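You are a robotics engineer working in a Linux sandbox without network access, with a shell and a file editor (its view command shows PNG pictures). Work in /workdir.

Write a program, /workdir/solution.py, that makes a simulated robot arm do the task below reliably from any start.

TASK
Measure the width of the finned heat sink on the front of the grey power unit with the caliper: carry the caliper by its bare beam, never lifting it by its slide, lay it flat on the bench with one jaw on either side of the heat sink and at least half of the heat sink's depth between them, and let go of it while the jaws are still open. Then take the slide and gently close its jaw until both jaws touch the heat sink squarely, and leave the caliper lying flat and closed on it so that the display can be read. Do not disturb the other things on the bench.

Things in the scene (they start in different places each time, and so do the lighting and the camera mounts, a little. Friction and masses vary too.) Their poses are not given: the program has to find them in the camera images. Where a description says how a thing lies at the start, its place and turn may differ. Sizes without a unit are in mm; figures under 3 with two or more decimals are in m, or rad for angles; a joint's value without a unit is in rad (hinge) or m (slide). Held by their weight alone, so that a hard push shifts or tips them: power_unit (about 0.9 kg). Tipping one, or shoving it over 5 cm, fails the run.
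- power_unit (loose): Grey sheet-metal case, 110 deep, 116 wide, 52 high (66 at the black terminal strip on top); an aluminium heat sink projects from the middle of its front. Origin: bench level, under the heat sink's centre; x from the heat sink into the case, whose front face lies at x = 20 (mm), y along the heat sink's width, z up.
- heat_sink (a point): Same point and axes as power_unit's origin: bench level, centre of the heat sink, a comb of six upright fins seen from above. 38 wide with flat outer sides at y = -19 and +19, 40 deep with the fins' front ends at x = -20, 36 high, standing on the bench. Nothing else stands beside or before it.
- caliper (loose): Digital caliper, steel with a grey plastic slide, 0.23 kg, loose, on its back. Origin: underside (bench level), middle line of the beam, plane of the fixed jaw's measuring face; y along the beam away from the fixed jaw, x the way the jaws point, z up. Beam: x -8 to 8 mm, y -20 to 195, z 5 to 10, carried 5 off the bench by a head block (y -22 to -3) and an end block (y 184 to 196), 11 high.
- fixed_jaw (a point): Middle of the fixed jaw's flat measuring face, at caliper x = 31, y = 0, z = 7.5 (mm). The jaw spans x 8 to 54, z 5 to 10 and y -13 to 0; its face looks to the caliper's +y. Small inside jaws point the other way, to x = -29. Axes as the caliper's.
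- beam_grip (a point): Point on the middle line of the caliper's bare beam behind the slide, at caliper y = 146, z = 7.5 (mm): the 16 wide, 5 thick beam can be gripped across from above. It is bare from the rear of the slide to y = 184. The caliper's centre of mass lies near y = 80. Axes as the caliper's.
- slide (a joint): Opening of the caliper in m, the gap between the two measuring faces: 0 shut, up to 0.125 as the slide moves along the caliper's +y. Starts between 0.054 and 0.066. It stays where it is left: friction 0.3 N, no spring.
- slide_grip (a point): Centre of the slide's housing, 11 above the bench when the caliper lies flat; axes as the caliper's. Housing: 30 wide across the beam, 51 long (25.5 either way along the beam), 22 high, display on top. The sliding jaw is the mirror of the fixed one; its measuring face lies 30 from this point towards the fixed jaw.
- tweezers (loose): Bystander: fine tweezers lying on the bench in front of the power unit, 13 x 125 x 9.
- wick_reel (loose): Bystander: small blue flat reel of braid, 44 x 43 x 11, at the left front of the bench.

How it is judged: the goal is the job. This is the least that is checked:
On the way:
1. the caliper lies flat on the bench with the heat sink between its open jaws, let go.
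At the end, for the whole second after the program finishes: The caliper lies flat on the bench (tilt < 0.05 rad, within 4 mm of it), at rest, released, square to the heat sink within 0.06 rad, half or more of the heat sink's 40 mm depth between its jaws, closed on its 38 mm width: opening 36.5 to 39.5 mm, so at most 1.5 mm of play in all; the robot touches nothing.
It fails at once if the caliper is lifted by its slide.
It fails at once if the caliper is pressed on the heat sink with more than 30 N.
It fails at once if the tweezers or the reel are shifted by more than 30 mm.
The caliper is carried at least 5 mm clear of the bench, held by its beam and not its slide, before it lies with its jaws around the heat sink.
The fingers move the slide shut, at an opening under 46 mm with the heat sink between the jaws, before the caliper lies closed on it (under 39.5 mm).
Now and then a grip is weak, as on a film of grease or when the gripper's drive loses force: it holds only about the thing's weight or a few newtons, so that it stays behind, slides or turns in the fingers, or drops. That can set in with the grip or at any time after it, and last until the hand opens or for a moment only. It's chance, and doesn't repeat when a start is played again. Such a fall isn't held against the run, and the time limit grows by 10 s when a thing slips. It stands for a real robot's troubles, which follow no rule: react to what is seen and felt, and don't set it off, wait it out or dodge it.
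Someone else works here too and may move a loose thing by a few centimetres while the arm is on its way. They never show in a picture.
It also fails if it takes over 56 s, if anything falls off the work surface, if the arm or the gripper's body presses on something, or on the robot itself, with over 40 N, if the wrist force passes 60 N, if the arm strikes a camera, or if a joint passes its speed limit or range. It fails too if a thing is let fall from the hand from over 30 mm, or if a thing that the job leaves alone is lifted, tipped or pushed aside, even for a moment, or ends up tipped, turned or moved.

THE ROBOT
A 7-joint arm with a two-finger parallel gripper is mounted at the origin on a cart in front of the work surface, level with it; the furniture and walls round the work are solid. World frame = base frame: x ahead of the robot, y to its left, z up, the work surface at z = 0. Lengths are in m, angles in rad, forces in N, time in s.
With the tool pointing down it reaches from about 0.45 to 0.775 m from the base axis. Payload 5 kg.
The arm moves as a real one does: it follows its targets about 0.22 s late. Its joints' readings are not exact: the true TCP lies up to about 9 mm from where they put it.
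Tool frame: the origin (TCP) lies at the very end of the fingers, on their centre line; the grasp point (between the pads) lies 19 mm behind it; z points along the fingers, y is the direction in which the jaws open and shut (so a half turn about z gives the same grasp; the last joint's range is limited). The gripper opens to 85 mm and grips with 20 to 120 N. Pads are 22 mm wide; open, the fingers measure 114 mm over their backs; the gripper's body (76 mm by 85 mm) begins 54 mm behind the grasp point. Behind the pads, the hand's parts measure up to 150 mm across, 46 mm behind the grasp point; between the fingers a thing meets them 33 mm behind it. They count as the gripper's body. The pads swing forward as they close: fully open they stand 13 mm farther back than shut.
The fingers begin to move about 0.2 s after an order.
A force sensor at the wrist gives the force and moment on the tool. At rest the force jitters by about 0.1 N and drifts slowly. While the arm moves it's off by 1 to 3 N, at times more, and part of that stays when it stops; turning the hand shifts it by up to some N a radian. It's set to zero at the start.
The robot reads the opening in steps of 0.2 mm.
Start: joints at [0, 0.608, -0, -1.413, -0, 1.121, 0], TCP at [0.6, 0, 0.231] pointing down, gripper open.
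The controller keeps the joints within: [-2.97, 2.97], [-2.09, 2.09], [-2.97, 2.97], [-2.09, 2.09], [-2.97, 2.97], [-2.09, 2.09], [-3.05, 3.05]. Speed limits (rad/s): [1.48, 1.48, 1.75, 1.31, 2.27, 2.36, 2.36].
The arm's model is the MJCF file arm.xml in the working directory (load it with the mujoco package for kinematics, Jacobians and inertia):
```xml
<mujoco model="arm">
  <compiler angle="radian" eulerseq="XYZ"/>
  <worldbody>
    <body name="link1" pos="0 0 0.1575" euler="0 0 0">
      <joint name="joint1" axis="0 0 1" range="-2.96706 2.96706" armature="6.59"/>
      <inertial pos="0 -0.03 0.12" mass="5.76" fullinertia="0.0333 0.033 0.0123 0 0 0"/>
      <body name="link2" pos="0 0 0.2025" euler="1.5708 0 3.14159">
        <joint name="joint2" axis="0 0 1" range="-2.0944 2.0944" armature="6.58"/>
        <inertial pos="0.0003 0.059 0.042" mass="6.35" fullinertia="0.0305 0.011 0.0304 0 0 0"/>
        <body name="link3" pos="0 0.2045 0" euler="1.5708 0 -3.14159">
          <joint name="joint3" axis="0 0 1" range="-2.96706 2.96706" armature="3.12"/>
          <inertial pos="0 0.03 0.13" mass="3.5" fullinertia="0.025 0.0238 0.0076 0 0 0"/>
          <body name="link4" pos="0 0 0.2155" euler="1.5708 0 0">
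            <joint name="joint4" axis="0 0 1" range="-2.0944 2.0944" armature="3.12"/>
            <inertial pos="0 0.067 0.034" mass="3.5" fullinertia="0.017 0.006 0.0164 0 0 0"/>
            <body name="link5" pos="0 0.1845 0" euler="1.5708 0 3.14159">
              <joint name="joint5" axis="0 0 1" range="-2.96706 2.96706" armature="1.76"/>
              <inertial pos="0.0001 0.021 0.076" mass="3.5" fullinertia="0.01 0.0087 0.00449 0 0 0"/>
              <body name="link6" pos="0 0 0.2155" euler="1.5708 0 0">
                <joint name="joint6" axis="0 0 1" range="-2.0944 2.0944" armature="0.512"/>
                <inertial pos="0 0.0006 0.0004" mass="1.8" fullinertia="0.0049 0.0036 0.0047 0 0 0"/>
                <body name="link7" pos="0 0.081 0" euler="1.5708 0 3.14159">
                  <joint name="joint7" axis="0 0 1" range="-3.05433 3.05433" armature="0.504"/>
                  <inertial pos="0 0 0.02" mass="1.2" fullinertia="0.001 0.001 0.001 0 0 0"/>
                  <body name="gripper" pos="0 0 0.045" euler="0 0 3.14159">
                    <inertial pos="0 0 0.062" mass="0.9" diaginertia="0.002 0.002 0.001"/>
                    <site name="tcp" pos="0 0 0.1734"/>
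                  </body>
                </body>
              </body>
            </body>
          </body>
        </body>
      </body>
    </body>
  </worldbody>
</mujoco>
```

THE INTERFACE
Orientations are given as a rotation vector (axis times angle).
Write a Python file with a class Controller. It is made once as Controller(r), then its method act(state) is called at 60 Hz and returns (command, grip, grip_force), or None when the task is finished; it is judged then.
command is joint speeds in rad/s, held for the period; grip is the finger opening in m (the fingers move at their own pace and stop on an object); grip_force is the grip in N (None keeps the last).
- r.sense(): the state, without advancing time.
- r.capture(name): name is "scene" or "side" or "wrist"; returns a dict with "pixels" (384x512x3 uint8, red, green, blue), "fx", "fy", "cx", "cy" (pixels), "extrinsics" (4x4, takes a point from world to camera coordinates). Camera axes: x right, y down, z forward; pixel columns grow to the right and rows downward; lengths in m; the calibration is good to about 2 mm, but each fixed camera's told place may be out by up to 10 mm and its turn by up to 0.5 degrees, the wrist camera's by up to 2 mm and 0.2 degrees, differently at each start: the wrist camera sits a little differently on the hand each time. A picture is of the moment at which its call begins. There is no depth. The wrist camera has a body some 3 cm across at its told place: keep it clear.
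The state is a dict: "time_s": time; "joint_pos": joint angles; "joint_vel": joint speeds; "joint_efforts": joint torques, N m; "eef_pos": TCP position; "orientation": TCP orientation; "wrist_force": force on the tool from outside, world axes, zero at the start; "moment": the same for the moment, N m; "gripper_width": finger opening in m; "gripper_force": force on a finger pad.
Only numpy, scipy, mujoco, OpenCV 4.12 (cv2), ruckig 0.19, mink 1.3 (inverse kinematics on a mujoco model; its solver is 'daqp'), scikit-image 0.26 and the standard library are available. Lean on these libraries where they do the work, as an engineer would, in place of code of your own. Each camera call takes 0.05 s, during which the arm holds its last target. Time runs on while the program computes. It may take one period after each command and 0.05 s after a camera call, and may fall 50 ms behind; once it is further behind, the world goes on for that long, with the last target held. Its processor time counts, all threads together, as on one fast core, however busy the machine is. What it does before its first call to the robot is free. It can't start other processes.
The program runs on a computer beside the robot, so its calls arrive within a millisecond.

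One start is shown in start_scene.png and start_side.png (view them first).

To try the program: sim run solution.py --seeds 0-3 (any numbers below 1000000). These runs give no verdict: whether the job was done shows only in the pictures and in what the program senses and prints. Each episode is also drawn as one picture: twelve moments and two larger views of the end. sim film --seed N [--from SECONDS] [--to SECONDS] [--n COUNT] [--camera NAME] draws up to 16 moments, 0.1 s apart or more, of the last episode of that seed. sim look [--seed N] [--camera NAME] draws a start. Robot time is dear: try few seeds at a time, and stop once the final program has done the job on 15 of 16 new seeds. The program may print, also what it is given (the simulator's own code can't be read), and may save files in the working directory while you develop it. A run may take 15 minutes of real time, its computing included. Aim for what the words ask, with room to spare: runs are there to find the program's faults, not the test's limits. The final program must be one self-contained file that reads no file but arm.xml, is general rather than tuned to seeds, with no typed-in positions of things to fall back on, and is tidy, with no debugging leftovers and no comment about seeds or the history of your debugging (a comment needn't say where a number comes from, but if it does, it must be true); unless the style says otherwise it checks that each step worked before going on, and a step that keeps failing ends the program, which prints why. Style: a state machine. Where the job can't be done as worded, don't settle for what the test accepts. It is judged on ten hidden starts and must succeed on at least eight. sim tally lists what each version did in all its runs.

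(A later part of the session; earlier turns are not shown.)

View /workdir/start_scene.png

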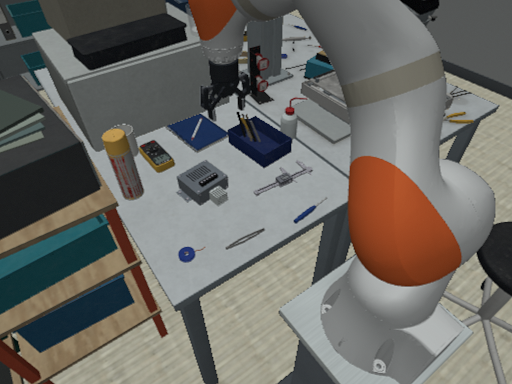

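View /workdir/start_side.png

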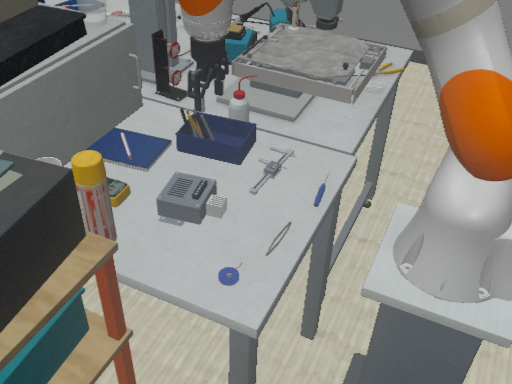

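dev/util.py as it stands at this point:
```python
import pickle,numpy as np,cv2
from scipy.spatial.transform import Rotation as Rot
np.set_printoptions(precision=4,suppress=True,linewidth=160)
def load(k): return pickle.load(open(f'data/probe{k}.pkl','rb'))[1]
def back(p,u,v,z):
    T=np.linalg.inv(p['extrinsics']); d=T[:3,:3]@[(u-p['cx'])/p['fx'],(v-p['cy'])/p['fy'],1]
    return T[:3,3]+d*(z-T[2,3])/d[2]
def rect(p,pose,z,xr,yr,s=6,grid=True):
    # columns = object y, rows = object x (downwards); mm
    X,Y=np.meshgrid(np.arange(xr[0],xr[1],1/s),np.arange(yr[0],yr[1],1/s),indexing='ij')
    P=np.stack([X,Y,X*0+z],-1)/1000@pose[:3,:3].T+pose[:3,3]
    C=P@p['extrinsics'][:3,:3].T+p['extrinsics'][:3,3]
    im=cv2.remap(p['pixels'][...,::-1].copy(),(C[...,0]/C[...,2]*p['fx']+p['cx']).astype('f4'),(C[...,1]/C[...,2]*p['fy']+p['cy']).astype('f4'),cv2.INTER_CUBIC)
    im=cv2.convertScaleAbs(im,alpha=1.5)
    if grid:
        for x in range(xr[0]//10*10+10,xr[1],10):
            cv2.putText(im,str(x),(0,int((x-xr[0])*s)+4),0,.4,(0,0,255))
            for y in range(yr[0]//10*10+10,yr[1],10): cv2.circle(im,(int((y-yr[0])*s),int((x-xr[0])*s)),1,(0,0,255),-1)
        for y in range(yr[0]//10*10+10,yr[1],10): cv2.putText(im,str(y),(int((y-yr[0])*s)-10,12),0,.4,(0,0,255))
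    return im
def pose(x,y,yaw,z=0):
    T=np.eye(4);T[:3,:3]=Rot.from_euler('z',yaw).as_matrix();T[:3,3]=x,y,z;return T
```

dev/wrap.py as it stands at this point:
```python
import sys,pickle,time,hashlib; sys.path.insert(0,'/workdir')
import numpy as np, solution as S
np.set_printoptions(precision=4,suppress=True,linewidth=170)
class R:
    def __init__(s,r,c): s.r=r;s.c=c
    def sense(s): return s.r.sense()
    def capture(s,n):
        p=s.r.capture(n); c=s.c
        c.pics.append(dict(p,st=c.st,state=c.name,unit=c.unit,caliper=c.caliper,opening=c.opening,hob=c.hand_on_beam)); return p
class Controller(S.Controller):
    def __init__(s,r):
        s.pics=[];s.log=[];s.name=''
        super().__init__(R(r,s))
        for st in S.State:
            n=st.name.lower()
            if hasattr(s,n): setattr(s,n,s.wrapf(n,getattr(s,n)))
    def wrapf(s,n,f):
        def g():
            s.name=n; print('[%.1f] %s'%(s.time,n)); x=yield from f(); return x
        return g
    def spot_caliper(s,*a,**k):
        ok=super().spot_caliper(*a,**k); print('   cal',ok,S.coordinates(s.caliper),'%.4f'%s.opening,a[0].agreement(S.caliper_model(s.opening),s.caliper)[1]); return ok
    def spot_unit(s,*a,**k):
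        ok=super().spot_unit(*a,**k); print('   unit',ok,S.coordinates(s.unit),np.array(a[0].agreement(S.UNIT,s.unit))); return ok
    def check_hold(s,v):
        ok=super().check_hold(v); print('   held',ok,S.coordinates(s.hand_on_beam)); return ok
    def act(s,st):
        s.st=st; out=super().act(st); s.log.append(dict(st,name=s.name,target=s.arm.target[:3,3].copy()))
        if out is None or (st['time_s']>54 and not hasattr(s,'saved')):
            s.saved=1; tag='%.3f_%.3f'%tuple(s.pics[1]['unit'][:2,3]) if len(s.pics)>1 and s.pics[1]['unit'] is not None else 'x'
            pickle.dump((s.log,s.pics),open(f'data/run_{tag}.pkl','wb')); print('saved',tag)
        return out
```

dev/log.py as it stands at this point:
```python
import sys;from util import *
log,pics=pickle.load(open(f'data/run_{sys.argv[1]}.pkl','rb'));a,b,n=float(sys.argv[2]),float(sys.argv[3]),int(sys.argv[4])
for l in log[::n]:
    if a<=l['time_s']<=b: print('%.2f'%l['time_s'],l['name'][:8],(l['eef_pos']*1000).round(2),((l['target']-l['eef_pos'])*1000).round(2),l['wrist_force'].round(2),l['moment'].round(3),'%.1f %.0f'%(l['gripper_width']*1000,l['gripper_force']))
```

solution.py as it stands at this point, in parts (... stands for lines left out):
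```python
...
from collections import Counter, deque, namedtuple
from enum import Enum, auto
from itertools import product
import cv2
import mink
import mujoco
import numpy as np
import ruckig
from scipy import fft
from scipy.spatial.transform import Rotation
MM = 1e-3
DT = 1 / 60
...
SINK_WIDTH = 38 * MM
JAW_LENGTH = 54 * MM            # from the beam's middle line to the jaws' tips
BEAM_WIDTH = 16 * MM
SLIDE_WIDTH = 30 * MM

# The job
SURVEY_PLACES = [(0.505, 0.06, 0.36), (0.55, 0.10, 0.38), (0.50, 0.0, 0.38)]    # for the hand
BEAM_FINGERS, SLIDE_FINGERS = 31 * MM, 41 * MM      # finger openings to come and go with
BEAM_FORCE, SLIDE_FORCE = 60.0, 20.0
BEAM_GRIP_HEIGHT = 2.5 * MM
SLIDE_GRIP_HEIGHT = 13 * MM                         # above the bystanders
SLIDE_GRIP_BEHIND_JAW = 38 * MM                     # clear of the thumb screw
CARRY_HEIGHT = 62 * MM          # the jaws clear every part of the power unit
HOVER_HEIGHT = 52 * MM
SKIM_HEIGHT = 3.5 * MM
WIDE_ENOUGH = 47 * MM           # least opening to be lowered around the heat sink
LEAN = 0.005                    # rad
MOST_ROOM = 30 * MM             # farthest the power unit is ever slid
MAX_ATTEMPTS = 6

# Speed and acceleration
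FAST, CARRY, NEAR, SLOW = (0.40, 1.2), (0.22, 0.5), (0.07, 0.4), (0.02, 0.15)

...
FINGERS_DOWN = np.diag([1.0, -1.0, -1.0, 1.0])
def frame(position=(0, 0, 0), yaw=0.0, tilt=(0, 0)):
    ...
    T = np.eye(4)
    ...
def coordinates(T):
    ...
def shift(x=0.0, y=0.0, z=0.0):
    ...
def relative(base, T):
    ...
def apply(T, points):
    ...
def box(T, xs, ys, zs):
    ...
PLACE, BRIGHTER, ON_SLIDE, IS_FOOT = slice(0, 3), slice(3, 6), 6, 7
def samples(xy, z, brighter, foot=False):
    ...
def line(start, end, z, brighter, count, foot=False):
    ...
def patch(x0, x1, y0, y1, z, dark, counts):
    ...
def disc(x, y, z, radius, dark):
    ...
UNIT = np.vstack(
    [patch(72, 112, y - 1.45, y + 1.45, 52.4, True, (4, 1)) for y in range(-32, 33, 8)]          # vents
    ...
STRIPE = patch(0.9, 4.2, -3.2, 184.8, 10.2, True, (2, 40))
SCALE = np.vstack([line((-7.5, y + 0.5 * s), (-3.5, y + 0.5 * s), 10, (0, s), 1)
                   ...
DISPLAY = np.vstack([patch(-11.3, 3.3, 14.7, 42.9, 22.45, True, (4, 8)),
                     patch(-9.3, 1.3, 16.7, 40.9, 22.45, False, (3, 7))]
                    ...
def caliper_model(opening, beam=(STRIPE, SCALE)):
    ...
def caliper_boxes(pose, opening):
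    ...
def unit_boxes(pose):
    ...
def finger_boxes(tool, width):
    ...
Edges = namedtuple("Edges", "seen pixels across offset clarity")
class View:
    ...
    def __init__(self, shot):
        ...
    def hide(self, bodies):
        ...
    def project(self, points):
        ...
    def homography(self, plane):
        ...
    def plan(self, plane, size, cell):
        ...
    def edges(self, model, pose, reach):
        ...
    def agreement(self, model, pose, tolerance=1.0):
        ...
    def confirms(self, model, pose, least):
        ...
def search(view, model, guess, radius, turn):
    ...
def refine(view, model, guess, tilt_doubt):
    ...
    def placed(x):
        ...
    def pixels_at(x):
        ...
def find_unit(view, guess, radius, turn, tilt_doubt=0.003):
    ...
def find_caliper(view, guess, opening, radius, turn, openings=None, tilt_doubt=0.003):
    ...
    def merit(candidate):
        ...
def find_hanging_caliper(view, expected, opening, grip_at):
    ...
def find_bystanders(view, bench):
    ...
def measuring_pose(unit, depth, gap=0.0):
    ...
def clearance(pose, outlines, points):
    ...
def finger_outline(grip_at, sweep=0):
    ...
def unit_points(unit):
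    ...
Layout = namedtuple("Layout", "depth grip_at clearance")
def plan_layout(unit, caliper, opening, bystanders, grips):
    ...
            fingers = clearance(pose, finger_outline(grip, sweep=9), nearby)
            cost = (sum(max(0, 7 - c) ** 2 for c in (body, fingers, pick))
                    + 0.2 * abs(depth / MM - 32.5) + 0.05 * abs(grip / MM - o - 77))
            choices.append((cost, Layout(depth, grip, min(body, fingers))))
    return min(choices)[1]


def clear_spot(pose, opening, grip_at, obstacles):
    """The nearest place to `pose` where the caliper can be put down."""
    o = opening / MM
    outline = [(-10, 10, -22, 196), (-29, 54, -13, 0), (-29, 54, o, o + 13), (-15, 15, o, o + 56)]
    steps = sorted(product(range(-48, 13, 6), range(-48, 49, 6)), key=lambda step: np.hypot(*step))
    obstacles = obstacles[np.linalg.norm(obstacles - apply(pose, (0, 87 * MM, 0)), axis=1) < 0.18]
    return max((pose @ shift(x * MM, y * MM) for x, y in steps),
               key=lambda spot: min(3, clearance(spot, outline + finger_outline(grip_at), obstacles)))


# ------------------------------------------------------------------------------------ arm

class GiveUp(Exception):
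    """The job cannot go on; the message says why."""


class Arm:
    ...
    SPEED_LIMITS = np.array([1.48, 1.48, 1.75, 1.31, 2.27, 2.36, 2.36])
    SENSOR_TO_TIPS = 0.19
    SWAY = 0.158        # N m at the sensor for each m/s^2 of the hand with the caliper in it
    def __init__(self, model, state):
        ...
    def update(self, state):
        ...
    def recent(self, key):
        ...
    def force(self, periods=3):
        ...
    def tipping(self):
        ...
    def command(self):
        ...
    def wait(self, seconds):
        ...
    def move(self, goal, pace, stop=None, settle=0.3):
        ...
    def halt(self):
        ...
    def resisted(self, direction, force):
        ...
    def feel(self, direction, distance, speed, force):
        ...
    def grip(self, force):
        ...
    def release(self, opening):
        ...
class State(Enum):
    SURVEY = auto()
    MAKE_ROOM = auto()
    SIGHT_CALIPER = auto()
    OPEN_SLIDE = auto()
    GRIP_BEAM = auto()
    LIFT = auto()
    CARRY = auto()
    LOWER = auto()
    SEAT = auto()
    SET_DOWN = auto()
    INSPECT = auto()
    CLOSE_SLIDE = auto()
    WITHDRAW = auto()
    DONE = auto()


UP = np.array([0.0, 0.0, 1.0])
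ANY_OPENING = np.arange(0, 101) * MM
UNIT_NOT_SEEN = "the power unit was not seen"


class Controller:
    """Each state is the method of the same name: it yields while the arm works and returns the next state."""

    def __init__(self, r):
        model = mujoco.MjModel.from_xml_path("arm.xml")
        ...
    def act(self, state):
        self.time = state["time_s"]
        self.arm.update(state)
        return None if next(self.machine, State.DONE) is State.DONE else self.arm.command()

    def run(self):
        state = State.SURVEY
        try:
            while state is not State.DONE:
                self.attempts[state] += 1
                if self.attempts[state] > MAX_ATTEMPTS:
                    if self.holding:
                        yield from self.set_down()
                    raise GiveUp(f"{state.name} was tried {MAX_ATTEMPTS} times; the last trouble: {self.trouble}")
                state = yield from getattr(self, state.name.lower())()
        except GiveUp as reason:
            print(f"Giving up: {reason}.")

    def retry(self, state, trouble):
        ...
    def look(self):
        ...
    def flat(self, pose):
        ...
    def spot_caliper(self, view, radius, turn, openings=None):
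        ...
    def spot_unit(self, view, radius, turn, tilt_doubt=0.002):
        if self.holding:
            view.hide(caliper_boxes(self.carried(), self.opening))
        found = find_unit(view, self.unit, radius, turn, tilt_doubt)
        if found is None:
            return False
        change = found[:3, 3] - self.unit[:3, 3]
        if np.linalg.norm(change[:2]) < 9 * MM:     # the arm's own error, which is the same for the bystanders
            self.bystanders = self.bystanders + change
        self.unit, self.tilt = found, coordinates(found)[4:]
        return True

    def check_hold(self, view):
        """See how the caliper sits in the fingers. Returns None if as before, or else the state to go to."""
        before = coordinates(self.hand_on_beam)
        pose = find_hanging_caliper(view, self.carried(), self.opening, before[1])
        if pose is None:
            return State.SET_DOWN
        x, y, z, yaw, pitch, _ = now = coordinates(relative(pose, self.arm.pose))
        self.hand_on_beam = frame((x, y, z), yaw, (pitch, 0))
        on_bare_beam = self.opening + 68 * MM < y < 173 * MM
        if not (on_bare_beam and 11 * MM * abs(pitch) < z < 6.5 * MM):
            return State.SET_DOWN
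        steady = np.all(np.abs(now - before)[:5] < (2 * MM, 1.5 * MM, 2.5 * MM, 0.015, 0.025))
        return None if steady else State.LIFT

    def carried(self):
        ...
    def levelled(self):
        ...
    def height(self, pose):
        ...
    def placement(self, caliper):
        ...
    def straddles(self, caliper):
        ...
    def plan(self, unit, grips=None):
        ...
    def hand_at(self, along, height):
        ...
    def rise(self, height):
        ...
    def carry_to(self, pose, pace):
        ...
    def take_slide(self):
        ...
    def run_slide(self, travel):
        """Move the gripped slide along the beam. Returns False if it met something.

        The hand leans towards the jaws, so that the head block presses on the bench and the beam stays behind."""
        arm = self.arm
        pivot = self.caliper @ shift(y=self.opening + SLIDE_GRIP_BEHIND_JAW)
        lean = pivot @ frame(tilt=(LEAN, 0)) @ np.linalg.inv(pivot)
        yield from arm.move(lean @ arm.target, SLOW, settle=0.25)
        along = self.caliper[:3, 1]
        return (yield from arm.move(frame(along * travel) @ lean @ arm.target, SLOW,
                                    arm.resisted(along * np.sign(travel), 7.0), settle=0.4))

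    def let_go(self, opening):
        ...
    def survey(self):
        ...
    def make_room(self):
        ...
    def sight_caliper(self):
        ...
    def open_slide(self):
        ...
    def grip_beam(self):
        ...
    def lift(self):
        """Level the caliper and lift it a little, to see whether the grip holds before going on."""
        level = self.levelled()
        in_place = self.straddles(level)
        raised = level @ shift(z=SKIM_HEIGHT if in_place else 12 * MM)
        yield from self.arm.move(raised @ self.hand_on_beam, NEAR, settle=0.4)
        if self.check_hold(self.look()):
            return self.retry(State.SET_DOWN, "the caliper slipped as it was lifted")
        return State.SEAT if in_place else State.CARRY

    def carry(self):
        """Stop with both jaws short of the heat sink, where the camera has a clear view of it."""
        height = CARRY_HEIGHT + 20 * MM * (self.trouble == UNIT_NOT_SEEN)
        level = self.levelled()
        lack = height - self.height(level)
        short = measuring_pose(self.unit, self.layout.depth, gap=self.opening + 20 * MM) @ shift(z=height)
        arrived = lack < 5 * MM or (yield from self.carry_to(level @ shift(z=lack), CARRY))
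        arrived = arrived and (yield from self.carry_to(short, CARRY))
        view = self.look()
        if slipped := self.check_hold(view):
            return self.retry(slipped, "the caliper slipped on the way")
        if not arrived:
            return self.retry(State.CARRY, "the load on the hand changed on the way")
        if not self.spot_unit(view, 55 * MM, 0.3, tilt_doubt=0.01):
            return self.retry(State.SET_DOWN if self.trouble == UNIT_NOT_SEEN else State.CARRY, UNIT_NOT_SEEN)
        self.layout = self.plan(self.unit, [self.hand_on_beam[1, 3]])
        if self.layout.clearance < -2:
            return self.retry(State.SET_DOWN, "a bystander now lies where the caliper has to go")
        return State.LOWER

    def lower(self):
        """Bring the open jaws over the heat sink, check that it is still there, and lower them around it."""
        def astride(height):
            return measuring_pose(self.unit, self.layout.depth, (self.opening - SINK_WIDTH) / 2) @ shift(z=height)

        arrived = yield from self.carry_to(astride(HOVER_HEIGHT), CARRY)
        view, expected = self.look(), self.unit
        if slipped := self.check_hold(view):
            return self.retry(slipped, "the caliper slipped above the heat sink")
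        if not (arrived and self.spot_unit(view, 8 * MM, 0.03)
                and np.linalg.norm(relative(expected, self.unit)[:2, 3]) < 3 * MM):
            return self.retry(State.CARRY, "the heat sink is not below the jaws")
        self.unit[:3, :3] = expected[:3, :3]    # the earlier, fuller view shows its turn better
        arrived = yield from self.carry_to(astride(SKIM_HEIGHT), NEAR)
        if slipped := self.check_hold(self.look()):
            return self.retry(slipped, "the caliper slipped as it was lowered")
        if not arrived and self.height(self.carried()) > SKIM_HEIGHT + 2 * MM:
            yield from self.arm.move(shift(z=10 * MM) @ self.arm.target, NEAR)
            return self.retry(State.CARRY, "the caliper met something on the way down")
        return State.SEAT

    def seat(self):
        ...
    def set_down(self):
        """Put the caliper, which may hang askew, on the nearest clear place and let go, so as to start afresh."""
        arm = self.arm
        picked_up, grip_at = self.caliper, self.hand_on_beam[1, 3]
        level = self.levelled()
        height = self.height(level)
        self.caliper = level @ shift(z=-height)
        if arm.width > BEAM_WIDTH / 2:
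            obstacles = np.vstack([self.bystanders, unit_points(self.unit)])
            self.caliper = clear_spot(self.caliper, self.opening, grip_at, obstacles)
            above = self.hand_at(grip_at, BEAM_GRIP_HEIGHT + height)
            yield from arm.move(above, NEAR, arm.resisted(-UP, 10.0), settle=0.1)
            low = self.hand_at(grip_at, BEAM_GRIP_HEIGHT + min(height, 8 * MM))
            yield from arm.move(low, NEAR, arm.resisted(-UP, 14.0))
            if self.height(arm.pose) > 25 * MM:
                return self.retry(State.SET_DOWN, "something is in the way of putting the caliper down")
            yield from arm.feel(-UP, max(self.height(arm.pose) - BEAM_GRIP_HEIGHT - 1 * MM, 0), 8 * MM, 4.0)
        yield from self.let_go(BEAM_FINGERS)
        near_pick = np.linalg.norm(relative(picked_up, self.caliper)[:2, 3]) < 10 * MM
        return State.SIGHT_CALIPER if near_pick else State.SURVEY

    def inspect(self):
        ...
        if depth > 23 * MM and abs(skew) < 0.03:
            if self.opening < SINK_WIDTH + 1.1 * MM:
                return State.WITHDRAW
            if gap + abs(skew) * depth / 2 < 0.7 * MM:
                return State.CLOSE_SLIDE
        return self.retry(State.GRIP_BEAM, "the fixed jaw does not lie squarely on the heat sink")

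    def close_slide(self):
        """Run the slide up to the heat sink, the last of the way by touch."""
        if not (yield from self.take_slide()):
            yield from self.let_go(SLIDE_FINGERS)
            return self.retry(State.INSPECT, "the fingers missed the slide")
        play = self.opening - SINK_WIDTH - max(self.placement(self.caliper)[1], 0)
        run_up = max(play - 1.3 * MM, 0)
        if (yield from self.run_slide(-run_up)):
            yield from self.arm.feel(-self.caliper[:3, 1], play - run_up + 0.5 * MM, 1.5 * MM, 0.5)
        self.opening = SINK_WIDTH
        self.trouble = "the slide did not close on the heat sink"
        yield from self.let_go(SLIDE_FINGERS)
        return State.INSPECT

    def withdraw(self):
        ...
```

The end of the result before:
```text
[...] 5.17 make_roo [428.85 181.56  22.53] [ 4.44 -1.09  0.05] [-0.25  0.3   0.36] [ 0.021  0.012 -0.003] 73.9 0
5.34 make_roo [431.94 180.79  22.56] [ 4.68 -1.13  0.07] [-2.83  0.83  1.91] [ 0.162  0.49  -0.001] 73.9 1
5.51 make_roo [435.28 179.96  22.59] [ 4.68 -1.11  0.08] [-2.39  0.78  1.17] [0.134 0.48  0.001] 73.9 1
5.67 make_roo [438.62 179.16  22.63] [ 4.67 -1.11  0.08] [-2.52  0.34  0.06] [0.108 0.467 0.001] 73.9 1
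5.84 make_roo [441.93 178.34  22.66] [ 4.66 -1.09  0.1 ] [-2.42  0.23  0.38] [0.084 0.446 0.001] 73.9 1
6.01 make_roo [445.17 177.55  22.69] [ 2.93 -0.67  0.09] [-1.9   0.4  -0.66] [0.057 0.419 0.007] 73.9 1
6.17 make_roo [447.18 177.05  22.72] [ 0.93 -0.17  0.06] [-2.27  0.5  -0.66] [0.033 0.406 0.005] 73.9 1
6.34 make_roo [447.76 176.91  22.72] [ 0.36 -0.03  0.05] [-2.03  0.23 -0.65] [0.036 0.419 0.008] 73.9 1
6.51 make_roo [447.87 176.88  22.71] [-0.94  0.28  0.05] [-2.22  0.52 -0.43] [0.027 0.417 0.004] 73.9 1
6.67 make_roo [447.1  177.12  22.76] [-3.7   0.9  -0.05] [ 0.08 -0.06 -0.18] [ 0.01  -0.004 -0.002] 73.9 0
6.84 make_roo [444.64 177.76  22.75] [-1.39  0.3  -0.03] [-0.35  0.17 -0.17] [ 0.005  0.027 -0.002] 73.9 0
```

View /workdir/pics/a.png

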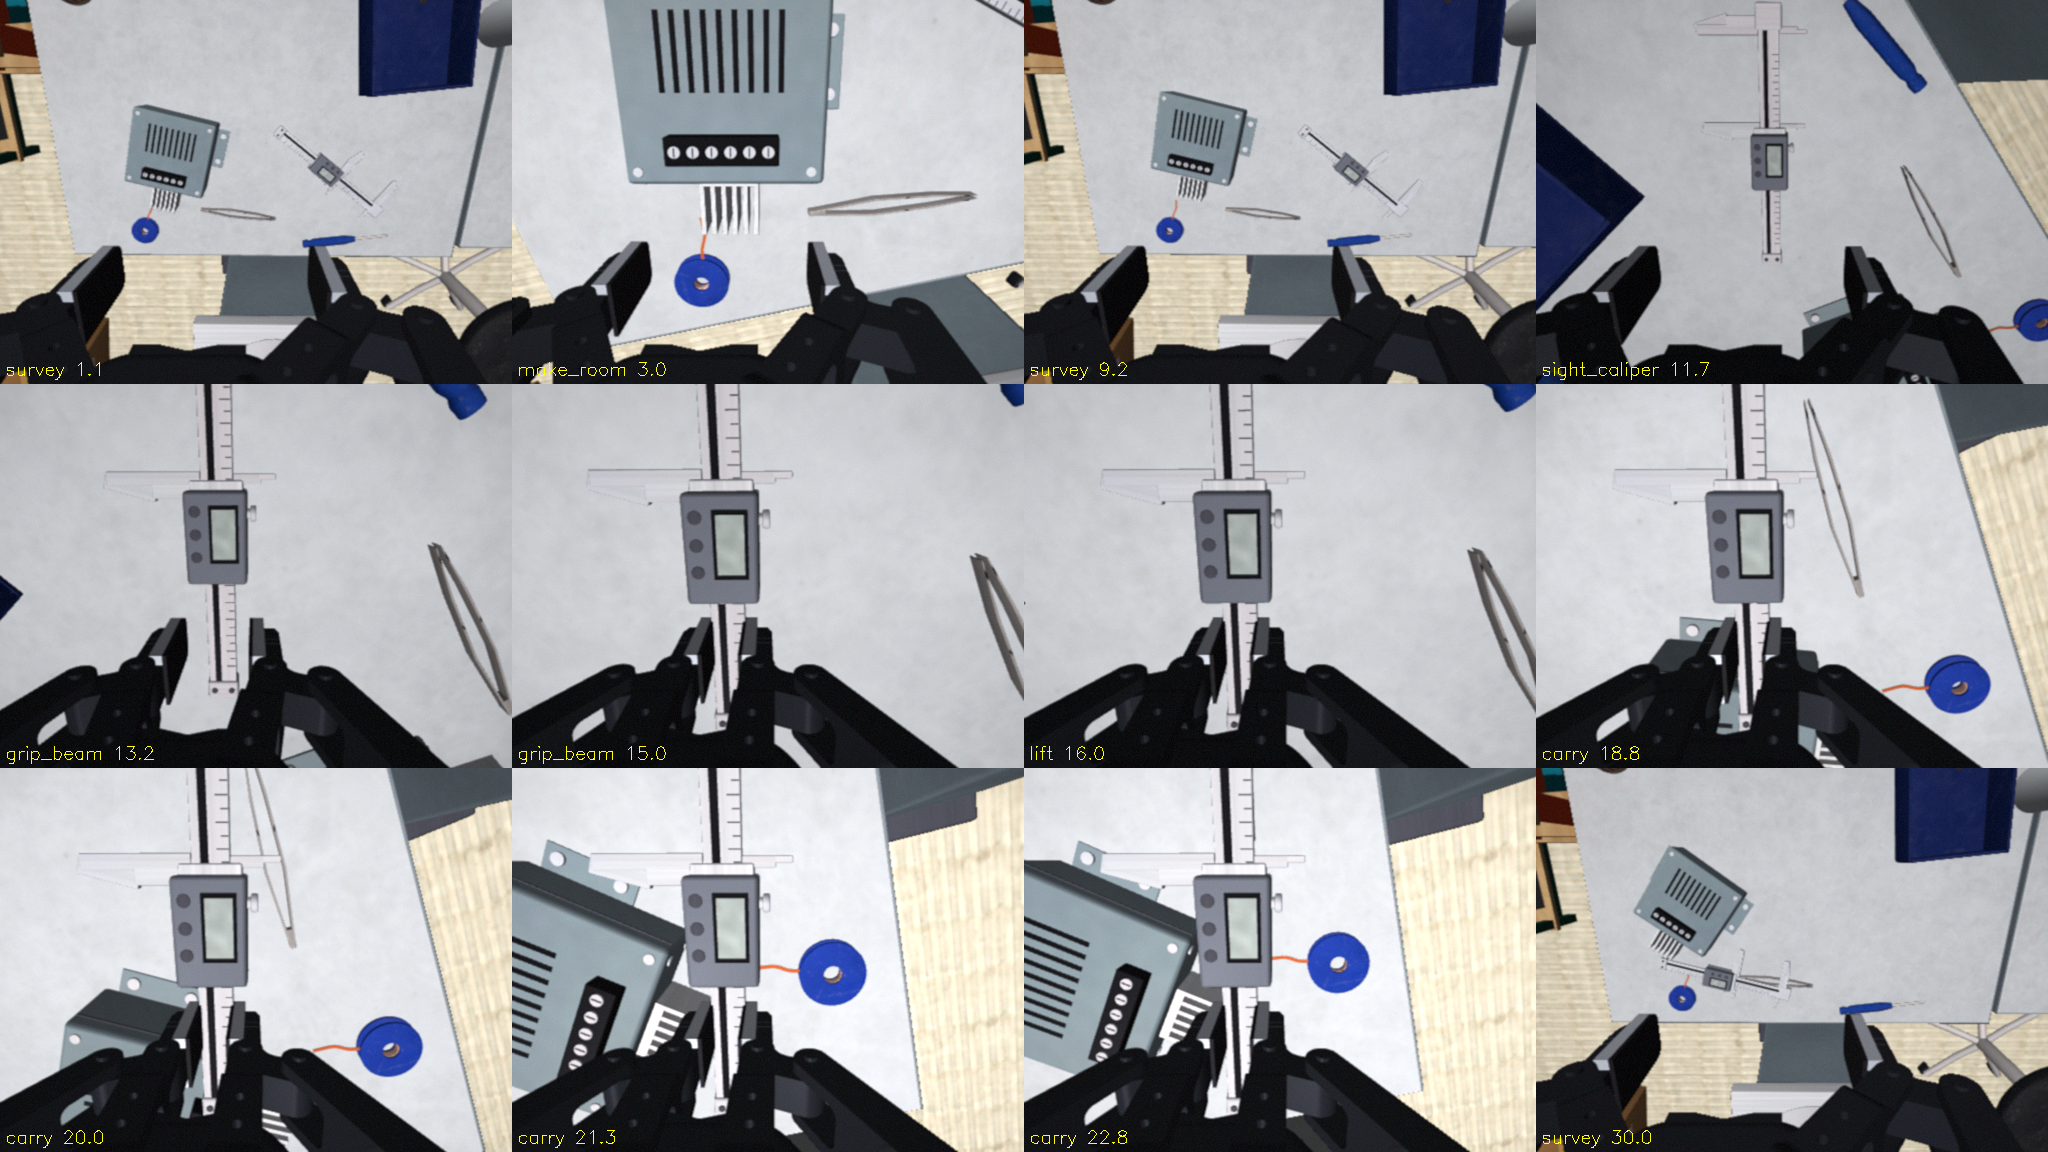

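```bash
cd /workdir; python - <<'E'
s=open('solution.py').read()
def rep(a,b):
    global s
    assert s.count(a)==1,a
    s=s.replace(a,b)
rep("BEAM_FORCE, SLIDE_FORCE = 60.0, 20.0","BEAM_FORCE, SLIDE_FORCE = 60.0, 40.0")
rep("CARRY_HEIGHT = 62 * MM          # the jaws clear every part of the power unit","CARRY_HEIGHT = 75 * MM          # clears every part of the power unit")
rep("LEAN = 0.005                    # rad","LEAN = 0.018                    # rad")
rep("""        pivot = self.caliper @ shift(y=self.opening + SLIDE_GRIP_BEHIND_JAW)""","""        pivot = self.caliper @ shift(y=self.opening + SLIDE_GRIP_BEHIND_JAW, z=18 * MM)""")
# hold
rep("""    def check_hold(self, view):""","""    def check_hold(self, view, settling=False):""")
rep("""        self.hand_on_beam = frame((x, y, z), yaw, (pitch, 0))
        on_bare_beam""","""        steady = np.all(np.abs(now - before)[:5] < (2 * MM, 1.5 * MM, 2.5 * MM, 0.015, 0.025))
        if steady and not settling:     # height and pitch are the least certain, so keep them from drifting
            z, pitch = before[2], before[4]
        self.hand_on_beam = frame((x, y, z), yaw, (pitch, 0))
        on_bare_beam""")
rep("""        steady = np.all(np.abs(now - before)[:5] < (2 * MM, 1.5 * MM, 2.5 * MM, 0.015, 0.025))
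        return None""","""        return None""")
rep("if self.check_hold(self.look()):\n","if self.check_hold(self.look(), settling=True):\n")
# carry
a=s.index("    def carry(self):");b=s.index("    def lower(self):")
s=s[:a]+'''    def carry(self):
        """Stop with both jaws short of the heat sink, where the camera has a clear view of it."""
        for height in (CARRY_HEIGHT, CARRY_HEIGHT + 30 * MM):
            level = self.levelled()
            lack = height - self.height(level)
            short = measuring_pose(self.unit, self.layout.depth, gap=self.opening + 20 * MM) @ shift(z=height)
            arrived = lack < 5 * MM or (yield from self.carry_to(level @ shift(z=lack), CARRY))
            arrived = arrived and (yield from self.carry_to(short, CARRY))
            view = self.look()
            if slipped := self.check_hold(view):
                return self.retry(slipped, "the caliper slipped on the way")
            if arrived and self.spot_unit(view, 55 * MM, 0.4, tilt_doubt=0.01):
                self.layout = self.plan(self.unit, [self.hand_on_beam[1, 3]])
                if self.layout.clearance > -2:
                    return State.LOWER
                break
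        yield from self.carry_to(self.caliper @ shift(z=height), CARRY)
        return self.retry(State.SET_DOWN, "no clear way to the heat sink was seen")

'''+s[b:]
rep('UNIT_NOT_SEEN = "the power unit was not seen"\n','')
rep("""        near_pick = np.linalg.norm(relative(picked_up, self.caliper)[:2, 3]) < 10 * MM
        return State.SIGHT_CALIPER if near_pick else State.SURVEY""","""        return State.SIGHT_CALIPER if height < 20 * MM else State.SURVEY""")
rep("""        if not (arrived and self.spot_unit(view, 8 * MM, 0.03)
                and np.linalg.norm(relative(expected, self.unit)[:2, 3]) < 3 * MM):
            return self.retry(State.CARRY, "the heat sink is not below the jaws")
        self.unit[:3, :3] = expected[:3, :3]    # the earlier, fuller view shows its turn better
""","""        view.hide(caliper_boxes(self.carried(), self.opening))
        in_sight = view.agreement(UNIT, self.unit)[1] > 45      # not so with the grip at the beam's far end
        if not arrived or in_sight and not (self.spot_unit(view, 8 * MM, 0.03)
                                            and np.linalg.norm(relative(expected, self.unit)[:2, 3]) < 3 * MM):
            return self.retry(State.CARRY, "the heat sink is not below the jaws")
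        self.unit[:3, :3] = expected[:3, :3]    # the earlier, fuller view shows its turn better
""")
rep("""        if self.holding:
            view.hide(caliper_boxes(self.carried(), self.opening))
        found""","""        found""")
rep("""            if arrived and self.spot_unit(view, 55""","""            view.hide(caliper_boxes(self.carried(), self.opening))
            if arrived and self.spot_unit(view, 55""")
a=s.index("def clear_spot(");b=s.index("# ------------------------------------------------------------------------------------ arm")
s=s[:a]+'''def clear_spot(pose, opening, grip_at, obstacles):
    """The nearest place to `pose` where the caliper can be put down, or None."""
    o = opening / MM
    outline = [(-10, 10, -22, 196), (-29, 54, -13, 0), (-29, 54, o, o + 13), (-15, 15, o, o + 56)]
    steps = sorted(product(range(-60, 37, 6), range(-72, 73, 6)), key=lambda step: np.hypot(*step))
    obstacles = obstacles[np.linalg.norm(obstacles - apply(pose, (0, 87 * MM, 0)), axis=1) < 0.21]
    spots = (pose @ shift(x * MM, y * MM) for x, y in steps)
    return next((spot for spot in spots if clearance(spot, outline + finger_outline(grip_at), obstacles) > 2), None)


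'''+s[b:]
rep("""            self.caliper = clear_spot(self.caliper, self.opening, grip_at, obstacles)
""","""            spot = clear_spot(self.caliper, self.opening, grip_at, obstacles)
            self.caliper = picked_up if spot is None else spot
""")
open('solution.py','w').write(s)
w=open('dev/wrap.py').read()
w=w.replace("def check_hold(s,v)","def check_hold(s,v,**k)").replace("check_hold(v)","check_hold(v,**k)")
open('dev/wrap.py','w').write(w)
E
sim run dev/wrap.py --seeds 1,11,12 | grep -v -e "cal True"; cat > dev/lean.py <<'E'
import sys;from util import *
log,pics=pickle.load(open(f'data/run_{sys.argv[1]}.pkl','rb'))
L=[l for l in log if l['name']=='close_slide'];i=next(i for i,l in enumerate(L) if l['gripper_force']>2);j=next(k for k in range(i+20,len(L)) if L[k]['gripper_force']<1)
F=np.array([l['wrist_force'] for l in L]);M=np.array([l['moment'] for l in L]);F-=F[i-25:i-3].mean(0);M-=M[i-25:i-3].mean(0)
R=Rot.from_rotvec(L[i]['orientation']).as_matrix()@np.diag([1,-1,-1])
for k in range(i,j,10):
    f=F[k:k+10].mean(0)@R;m=M[k:k+10].mean(0)@R
    print('%.2f'%L[k]['time_s'],((L[k]['eef_pos']-L[i]['eef_pos'])@R*1e3).round(2),f.round(2),m.round(3),'T %.3f'%(m[1]+.19*f[0]),'%.0f'%L[k]['gripper_force'])
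E
python dev/lean.py 0.477_0.249
```

```text
seed 1: stopped at 56.00 s: out of time (56.0 s, 1.2 s of it while the program computed)
  peaks (forces smoothed over 0.04 s; joint_speed as a share of its limit): {'wrist_N': 11.63, 'joint_speed': 0.59}
  printed:
    [0.0] survey
    1.1 s: a bystander lies where the caliper has to go; next MAKE_ROOM
    [1.1] make_room
       unit True [ 0.4409  0.2259  0.0041  0.2245  0.0026 -0.0112] [210 243]
    6.4 s: slid the power unit back by about 12 mm
    [6.4] survey
    [8.7] sight_caliper
    [11.0] grip_beam
    [14.3] lift
       held None [-0.0008  0.1656  0.0045 -1.5667 -0.0052  0.    ]
    [15.3] carry
       held None [-0.0008  0.1657  0.0045 -1.5687 -0.0052  0.    ]
       unit True [ 0.4521  0.2295  0.0043  0.2257  0.0063 -0.0132] [115 119]
    [18.7] lower
       held None [-0.0008  0.1657  0.0045 -1.5687 -0.0052 -0.    ]
       held None [-0.0007  0.1657  0.0045 -1.5689 -0.0052  0.    ]
    [21.4] seat
    [27.5] inspect
       unit True [ 0.452   0.2296  0.0041  0.2264  0.0063 -0.0135] [123 149]
    28.7 s: opening 60.8 mm, gap at the fixed jaw 0.0 mm, depth 37.5 mm, skew -0.001 rad, tilt 0.005 rad
    [28.7] close_slide
    [36.1] inspect
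       unit True [ 0.4519  0.2296  0.0042  0.2271  0.0061 -0.0138] [131 155]
    37.0 s: opening 47.7 mm, gap at the fixed jaw 9.3 mm, depth 37.8 mm, skew 0.002 rad, tilt 0.004 rad
    37.0 s: the fixed jaw does not lie squarely on the heat sink; next GRIP_BEAM
    [37.0] grip_beam
    [40.2] lift
       held None [-0.0005  0.1684  0.0029 -1.5721 -0.0184  0.    ]
    [41.0] seat
    [46.7] inspect
       unit True [ 0.452   0.2296  0.0042  0.2257  0.006  -0.0141] [127 149]
    47.9 s: opening 47.7 mm, gap at the fixed jaw 0.1 mm, depth 37.3 mm, skew -0.001 rad, tilt 0.005 rad
    [47.9] close_slide
    saved 0.442_0.221
    [54.7] inspect
       unit True [ 0.4519  0.2295  0.0042  0.2267  0.0055 -0.0141] [135 155]
    55.7 s: opening 43.1 mm, gap at the fixed jaw 4.7 mm, depth 37.7 mm, skew -0.001 rad, tilt 0.004 rad
    55.7 s: the fixed jaw does not lie squarely on the heat sink; next GRIP_BEAM
    [55.7] grip_beam
seed 11: ran (39.43 s, 1.07 s of it while the program computed)
  peaks (forces smoothed over 0.04 s; joint_speed as a share of its limit): {'wrist_N': 12.86, 'joint_speed': 0.6}
  printed:
    [0.0] survey
    1.1 s: a bystander lies where the caliper has to go; next MAKE_ROOM
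    [1.1] make_room
       unit True [ 0.4202  0.1837  0.0024 -0.2375  0.0007 -0.0129] [230 243]
    6.9 s: slid the power unit back by about 21 mm
    [6.9] survey
    [9.1] sight_caliper
    [11.7] grip_beam
    [15.0] lift
       held None [ 0.0012  0.1426  0.0041 -1.5736 -0.0024  0.    ]
    [16.0] carry
       held None [ 0.0012  0.1426  0.0041 -1.5741 -0.0024  0.    ]
       unit True [ 0.4387  0.1827  0.0028 -0.2388  0.0042 -0.0111] [126 126]
    [19.2] lower
       held None [ 0.0012  0.1426  0.0041 -1.5744 -0.0024  0.    ]
       unit True [ 0.4382  0.1832  0.0026 -0.2388  0.0036 -0.0113] [70 70]
       held None [ 0.0012  0.1426  0.0041 -1.5742 -0.0024  0.    ]
    [22.0] seat
    [27.3] inspect
       unit True [ 0.4386  0.1831  0.0026 -0.2391  0.0043 -0.0115] [151 155]
    28.4 s: opening 65.8 mm, gap at the fixed jaw -0.0 mm, depth 37.2 mm, skew 0.001 rad, tilt 0.010 rad
    [28.4] close_slide
    [36.0] inspect
       unit True [ 0.4384  0.1832  0.0027 -0.239   0.0045 -0.0113] [155 156]
    36.9 s: opening 38.4 mm, gap at the fixed jaw 0.0 mm, depth 37.1 mm, skew 0.000 rad, tilt 0.008 rad
    [36.9] withdraw
    Done: the caliper lies closed on the heat sink, opening 38.4 mm.
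    saved 0.421_0.179
seed 12: ran (56.84 s, 1.38 s of it while the program computed)
  peaks (forces smoothed over 0.04 s; joint_speed as a share of its limit): {'wrist_N': 10.81, 'joint_speed': 0.55}
  printed:
    [0.0] survey
    1.1 s: a bystander lies where the caliper has to go; next MAKE_ROOM
    [1.1] make_room
       unit True [ 0.4749  0.2534  0.0055 -0.1625  0.0027 -0.0116] [233 243]
    6.9 s: slid the power unit back by about 21 mm
    [6.9] survey
    [9.2] sight_caliper
    [11.6] grip_beam
    [14.9] lift
       held None [ 0.0005  0.1422  0.0034 -1.569  -0.0016  0.    ]
    [15.9] carry
       held None [ 0.0005  0.1422  0.0034 -1.5687 -0.0016  0.    ]
       unit True [ 0.494   0.2503  0.0058 -0.1642  0.0031 -0.0148] [129 129]
    [19.7] lower
       held None [ 0.0005  0.1423  0.0034 -1.5691 -0.0016  0.    ]
       unit True [ 0.4933  0.2508  0.0058 -0.1641  0.0029 -0.015 ] [67 67]
       held None [ 0.0005  0.1423  0.0034 -1.569  -0.0016  0.    ]
    [22.5] seat
    [27.6] inspect
       unit True [ 0.4937  0.2506  0.0057 -0.1645  0.0029 -0.0156] [151 155]
    28.8 s: opening 65.2 mm, gap at the fixed jaw -0.1 mm, depth 37.5 mm, skew 0.002 rad, tilt 0.007 rad
    [28.8] close_slide
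    [36.4] inspect
       unit True [ 0.4936  0.2506  0.0057 -0.1627  0.0031 -0.016 ] [155 156]
    37.3 s: opening 42.2 mm, gap at the fixed jaw 3.7 mm, depth 37.6 mm, skew 0.002 rad, tilt 0.005 rad
    37.3 s: the fixed jaw does not lie squarely on the heat sink; next GRIP_BEAM
    [37.3] grip_beam
    [40.2] lift
       held None [ 0.0005  0.1192  0.0037 -1.5671  0.001   0.    ]
    [41.0] seat
    [45.8] inspect
       unit True [ 0.4937  0.2505  0.0057 -0.1628  0.0033 -0.0161] [152 155]
    46.7 s: opening 42.2 mm, gap at the fixed jaw -0.0 mm, depth 37.5 mm, skew 0.001 rad, tilt 0.007 rad
    [46.7] close_slide
    [53.3] inspect
    saved 0.477_0.249
       unit True [ 0.4936  0.2505  0.0057 -0.1619  0.0037 -0.0162] [156 156]
    54.3 s: opening 38.8 mm, gap at the fixed jaw 0.4 mm, depth 37.8 mm, skew 0.001 rad, tilt 0.004 rad
    [54.3] withdraw
    Done: the caliper lies closed on the heat sink, opening 38.8 mm.
    saved 0.477_0.249
seed 1 drawn, picture: /workdir/pics/film_43_1.png
seed 11 drawn, picture: /workdir/pics/film_43_11.png
seed 12 drawn, picture: /workdir/pics/film_43_12.png
3 run
31.10 [0. 0. 0.] [ 1.27 -1.16  8.78] [-0.31  -0.268 -0.016] T -0.028 40
31.27 [-0.07  0.08  0.14] [ 1.09 -0.87  7.71] [-0.234 -0.233 -0.008] T -0.026 39
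31.43 [-0.06  0.08  0.13] [ 1.57 -0.66  7.95] [-0.183 -0.334 -0.022] T -0.035 39
31.60 [-0.03  0.14  0.15] [ 1.93 -0.26  8.12] [-0.137 -0.439 -0.025] T -0.072 39
31.77 [-0.08  0.11  0.14] [ 1.65 -0.25  7.79] [-0.149 -0.441 -0.023] T -0.126 39
31.93 [-0.06  0.11  0.13] [ 1.67 -0.34  7.88] [-0.148 -0.485 -0.023] T -0.168 39
32.10 [-0.08  0.1   0.12] [ 1.28 -0.31  7.8 ] [-0.15  -0.436 -0.025] T -0.192 39
32.27 [-0.04  0.11  0.13] [-1.87 -0.11  5.66] [-0.095  0.205 -0.02 ] T -0.150 39
32.43 [1.23 0.11 0.14] [-1.92  0.21  4.87] [-0.046  0.202 -0.005] T -0.162 39
32.60 [4.14 0.09 0.12] [-2.03 -0.14  4.56] [-0.038  0.124 -0.006] T -0.261 39
32.77 [7.41 0.12 0.11] [-1.62  0.16  4.48] [-0.016  0.084  0.005] T -0.224 39
32.93 [10.76  0.12  0.12] [-1.48  0.05  4.67] [0.002 0.045 0.009] T -0.237 39
33.10 [14.14  0.1   0.11] [-1.56  0.53  4.52] [ 0.022 -0.     0.02 ] T -0.296 39
33.27 [17.53  0.12  0.11] [-1.51  0.24  4.61] [ 0.05  -0.052  0.029] T -0.340 39
33.43 [20.93  0.12  0.1 ] [-1.22  0.48  4.47] [ 0.073 -0.094  0.038] T -0.325 39
33.60 [23.81  0.16  0.13] [-1.51  0.91  5.05] [ 0.115 -0.092  0.057] T -0.379 39
33.77 [25.05  0.16  0.13] [-1.24  1.15  5.16] [ 0.122 -0.102  0.061] T -0.338 39
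33.93 [25.35  0.14  0.13] [-1.35  1.03  5.12] [ 0.126 -0.102  0.06 ] T -0.358 39
34.10 [25.4   0.14  0.13] [-1.44  1.11  5.19] [ 0.127 -0.104  0.059] T -0.378 39
34.27 [25.51  0.15  0.13] [-1.36  1.01  5.18] [ 0.133 -0.104  0.062] T -0.362 39
34.43 [25.71  0.15  0.14] [-1.33  1.03  5.1 ] [ 0.144 -0.102  0.065] T -0.354 39
34.60 [25.95  0.14  0.13] [-1.25  1.2   5.04] [ 0.153 -0.106  0.068] T -0.343 39
34.77 [26.21  0.14  0.12] [-1.23  1.27  5.02] [ 0.155 -0.108  0.072] T -0.341 39
34.93 [26.47  0.15  0.13] [-1.26  1.07  5.09] [ 0.155 -0.106  0.07 ] T -0.346 39
35.10 [26.73  0.13  0.12] [-1.58  1.09  4.8 ] [ 0.144 -0.033  0.072] T -0.334 39
35.27 [26.91  0.14  0.13] [-1.73  0.68  3.82] [0.069 0.018 0.068] T -0.312 39
35.43 [26.92  0.15  0.17] [-0.97  0.12  2.65] [-0.063 -0.189  0.057] T -0.373 39
35.60 [26.85  0.15  0.19] [-0.65 -0.04  2.29] [-0.091 -0.245  0.051] T -0.369 39
35.77 [26.84  0.16  0.19] [-0.01  0.21  0.2 ] [-0.02  -0.054  0.006] T -0.055 39
```

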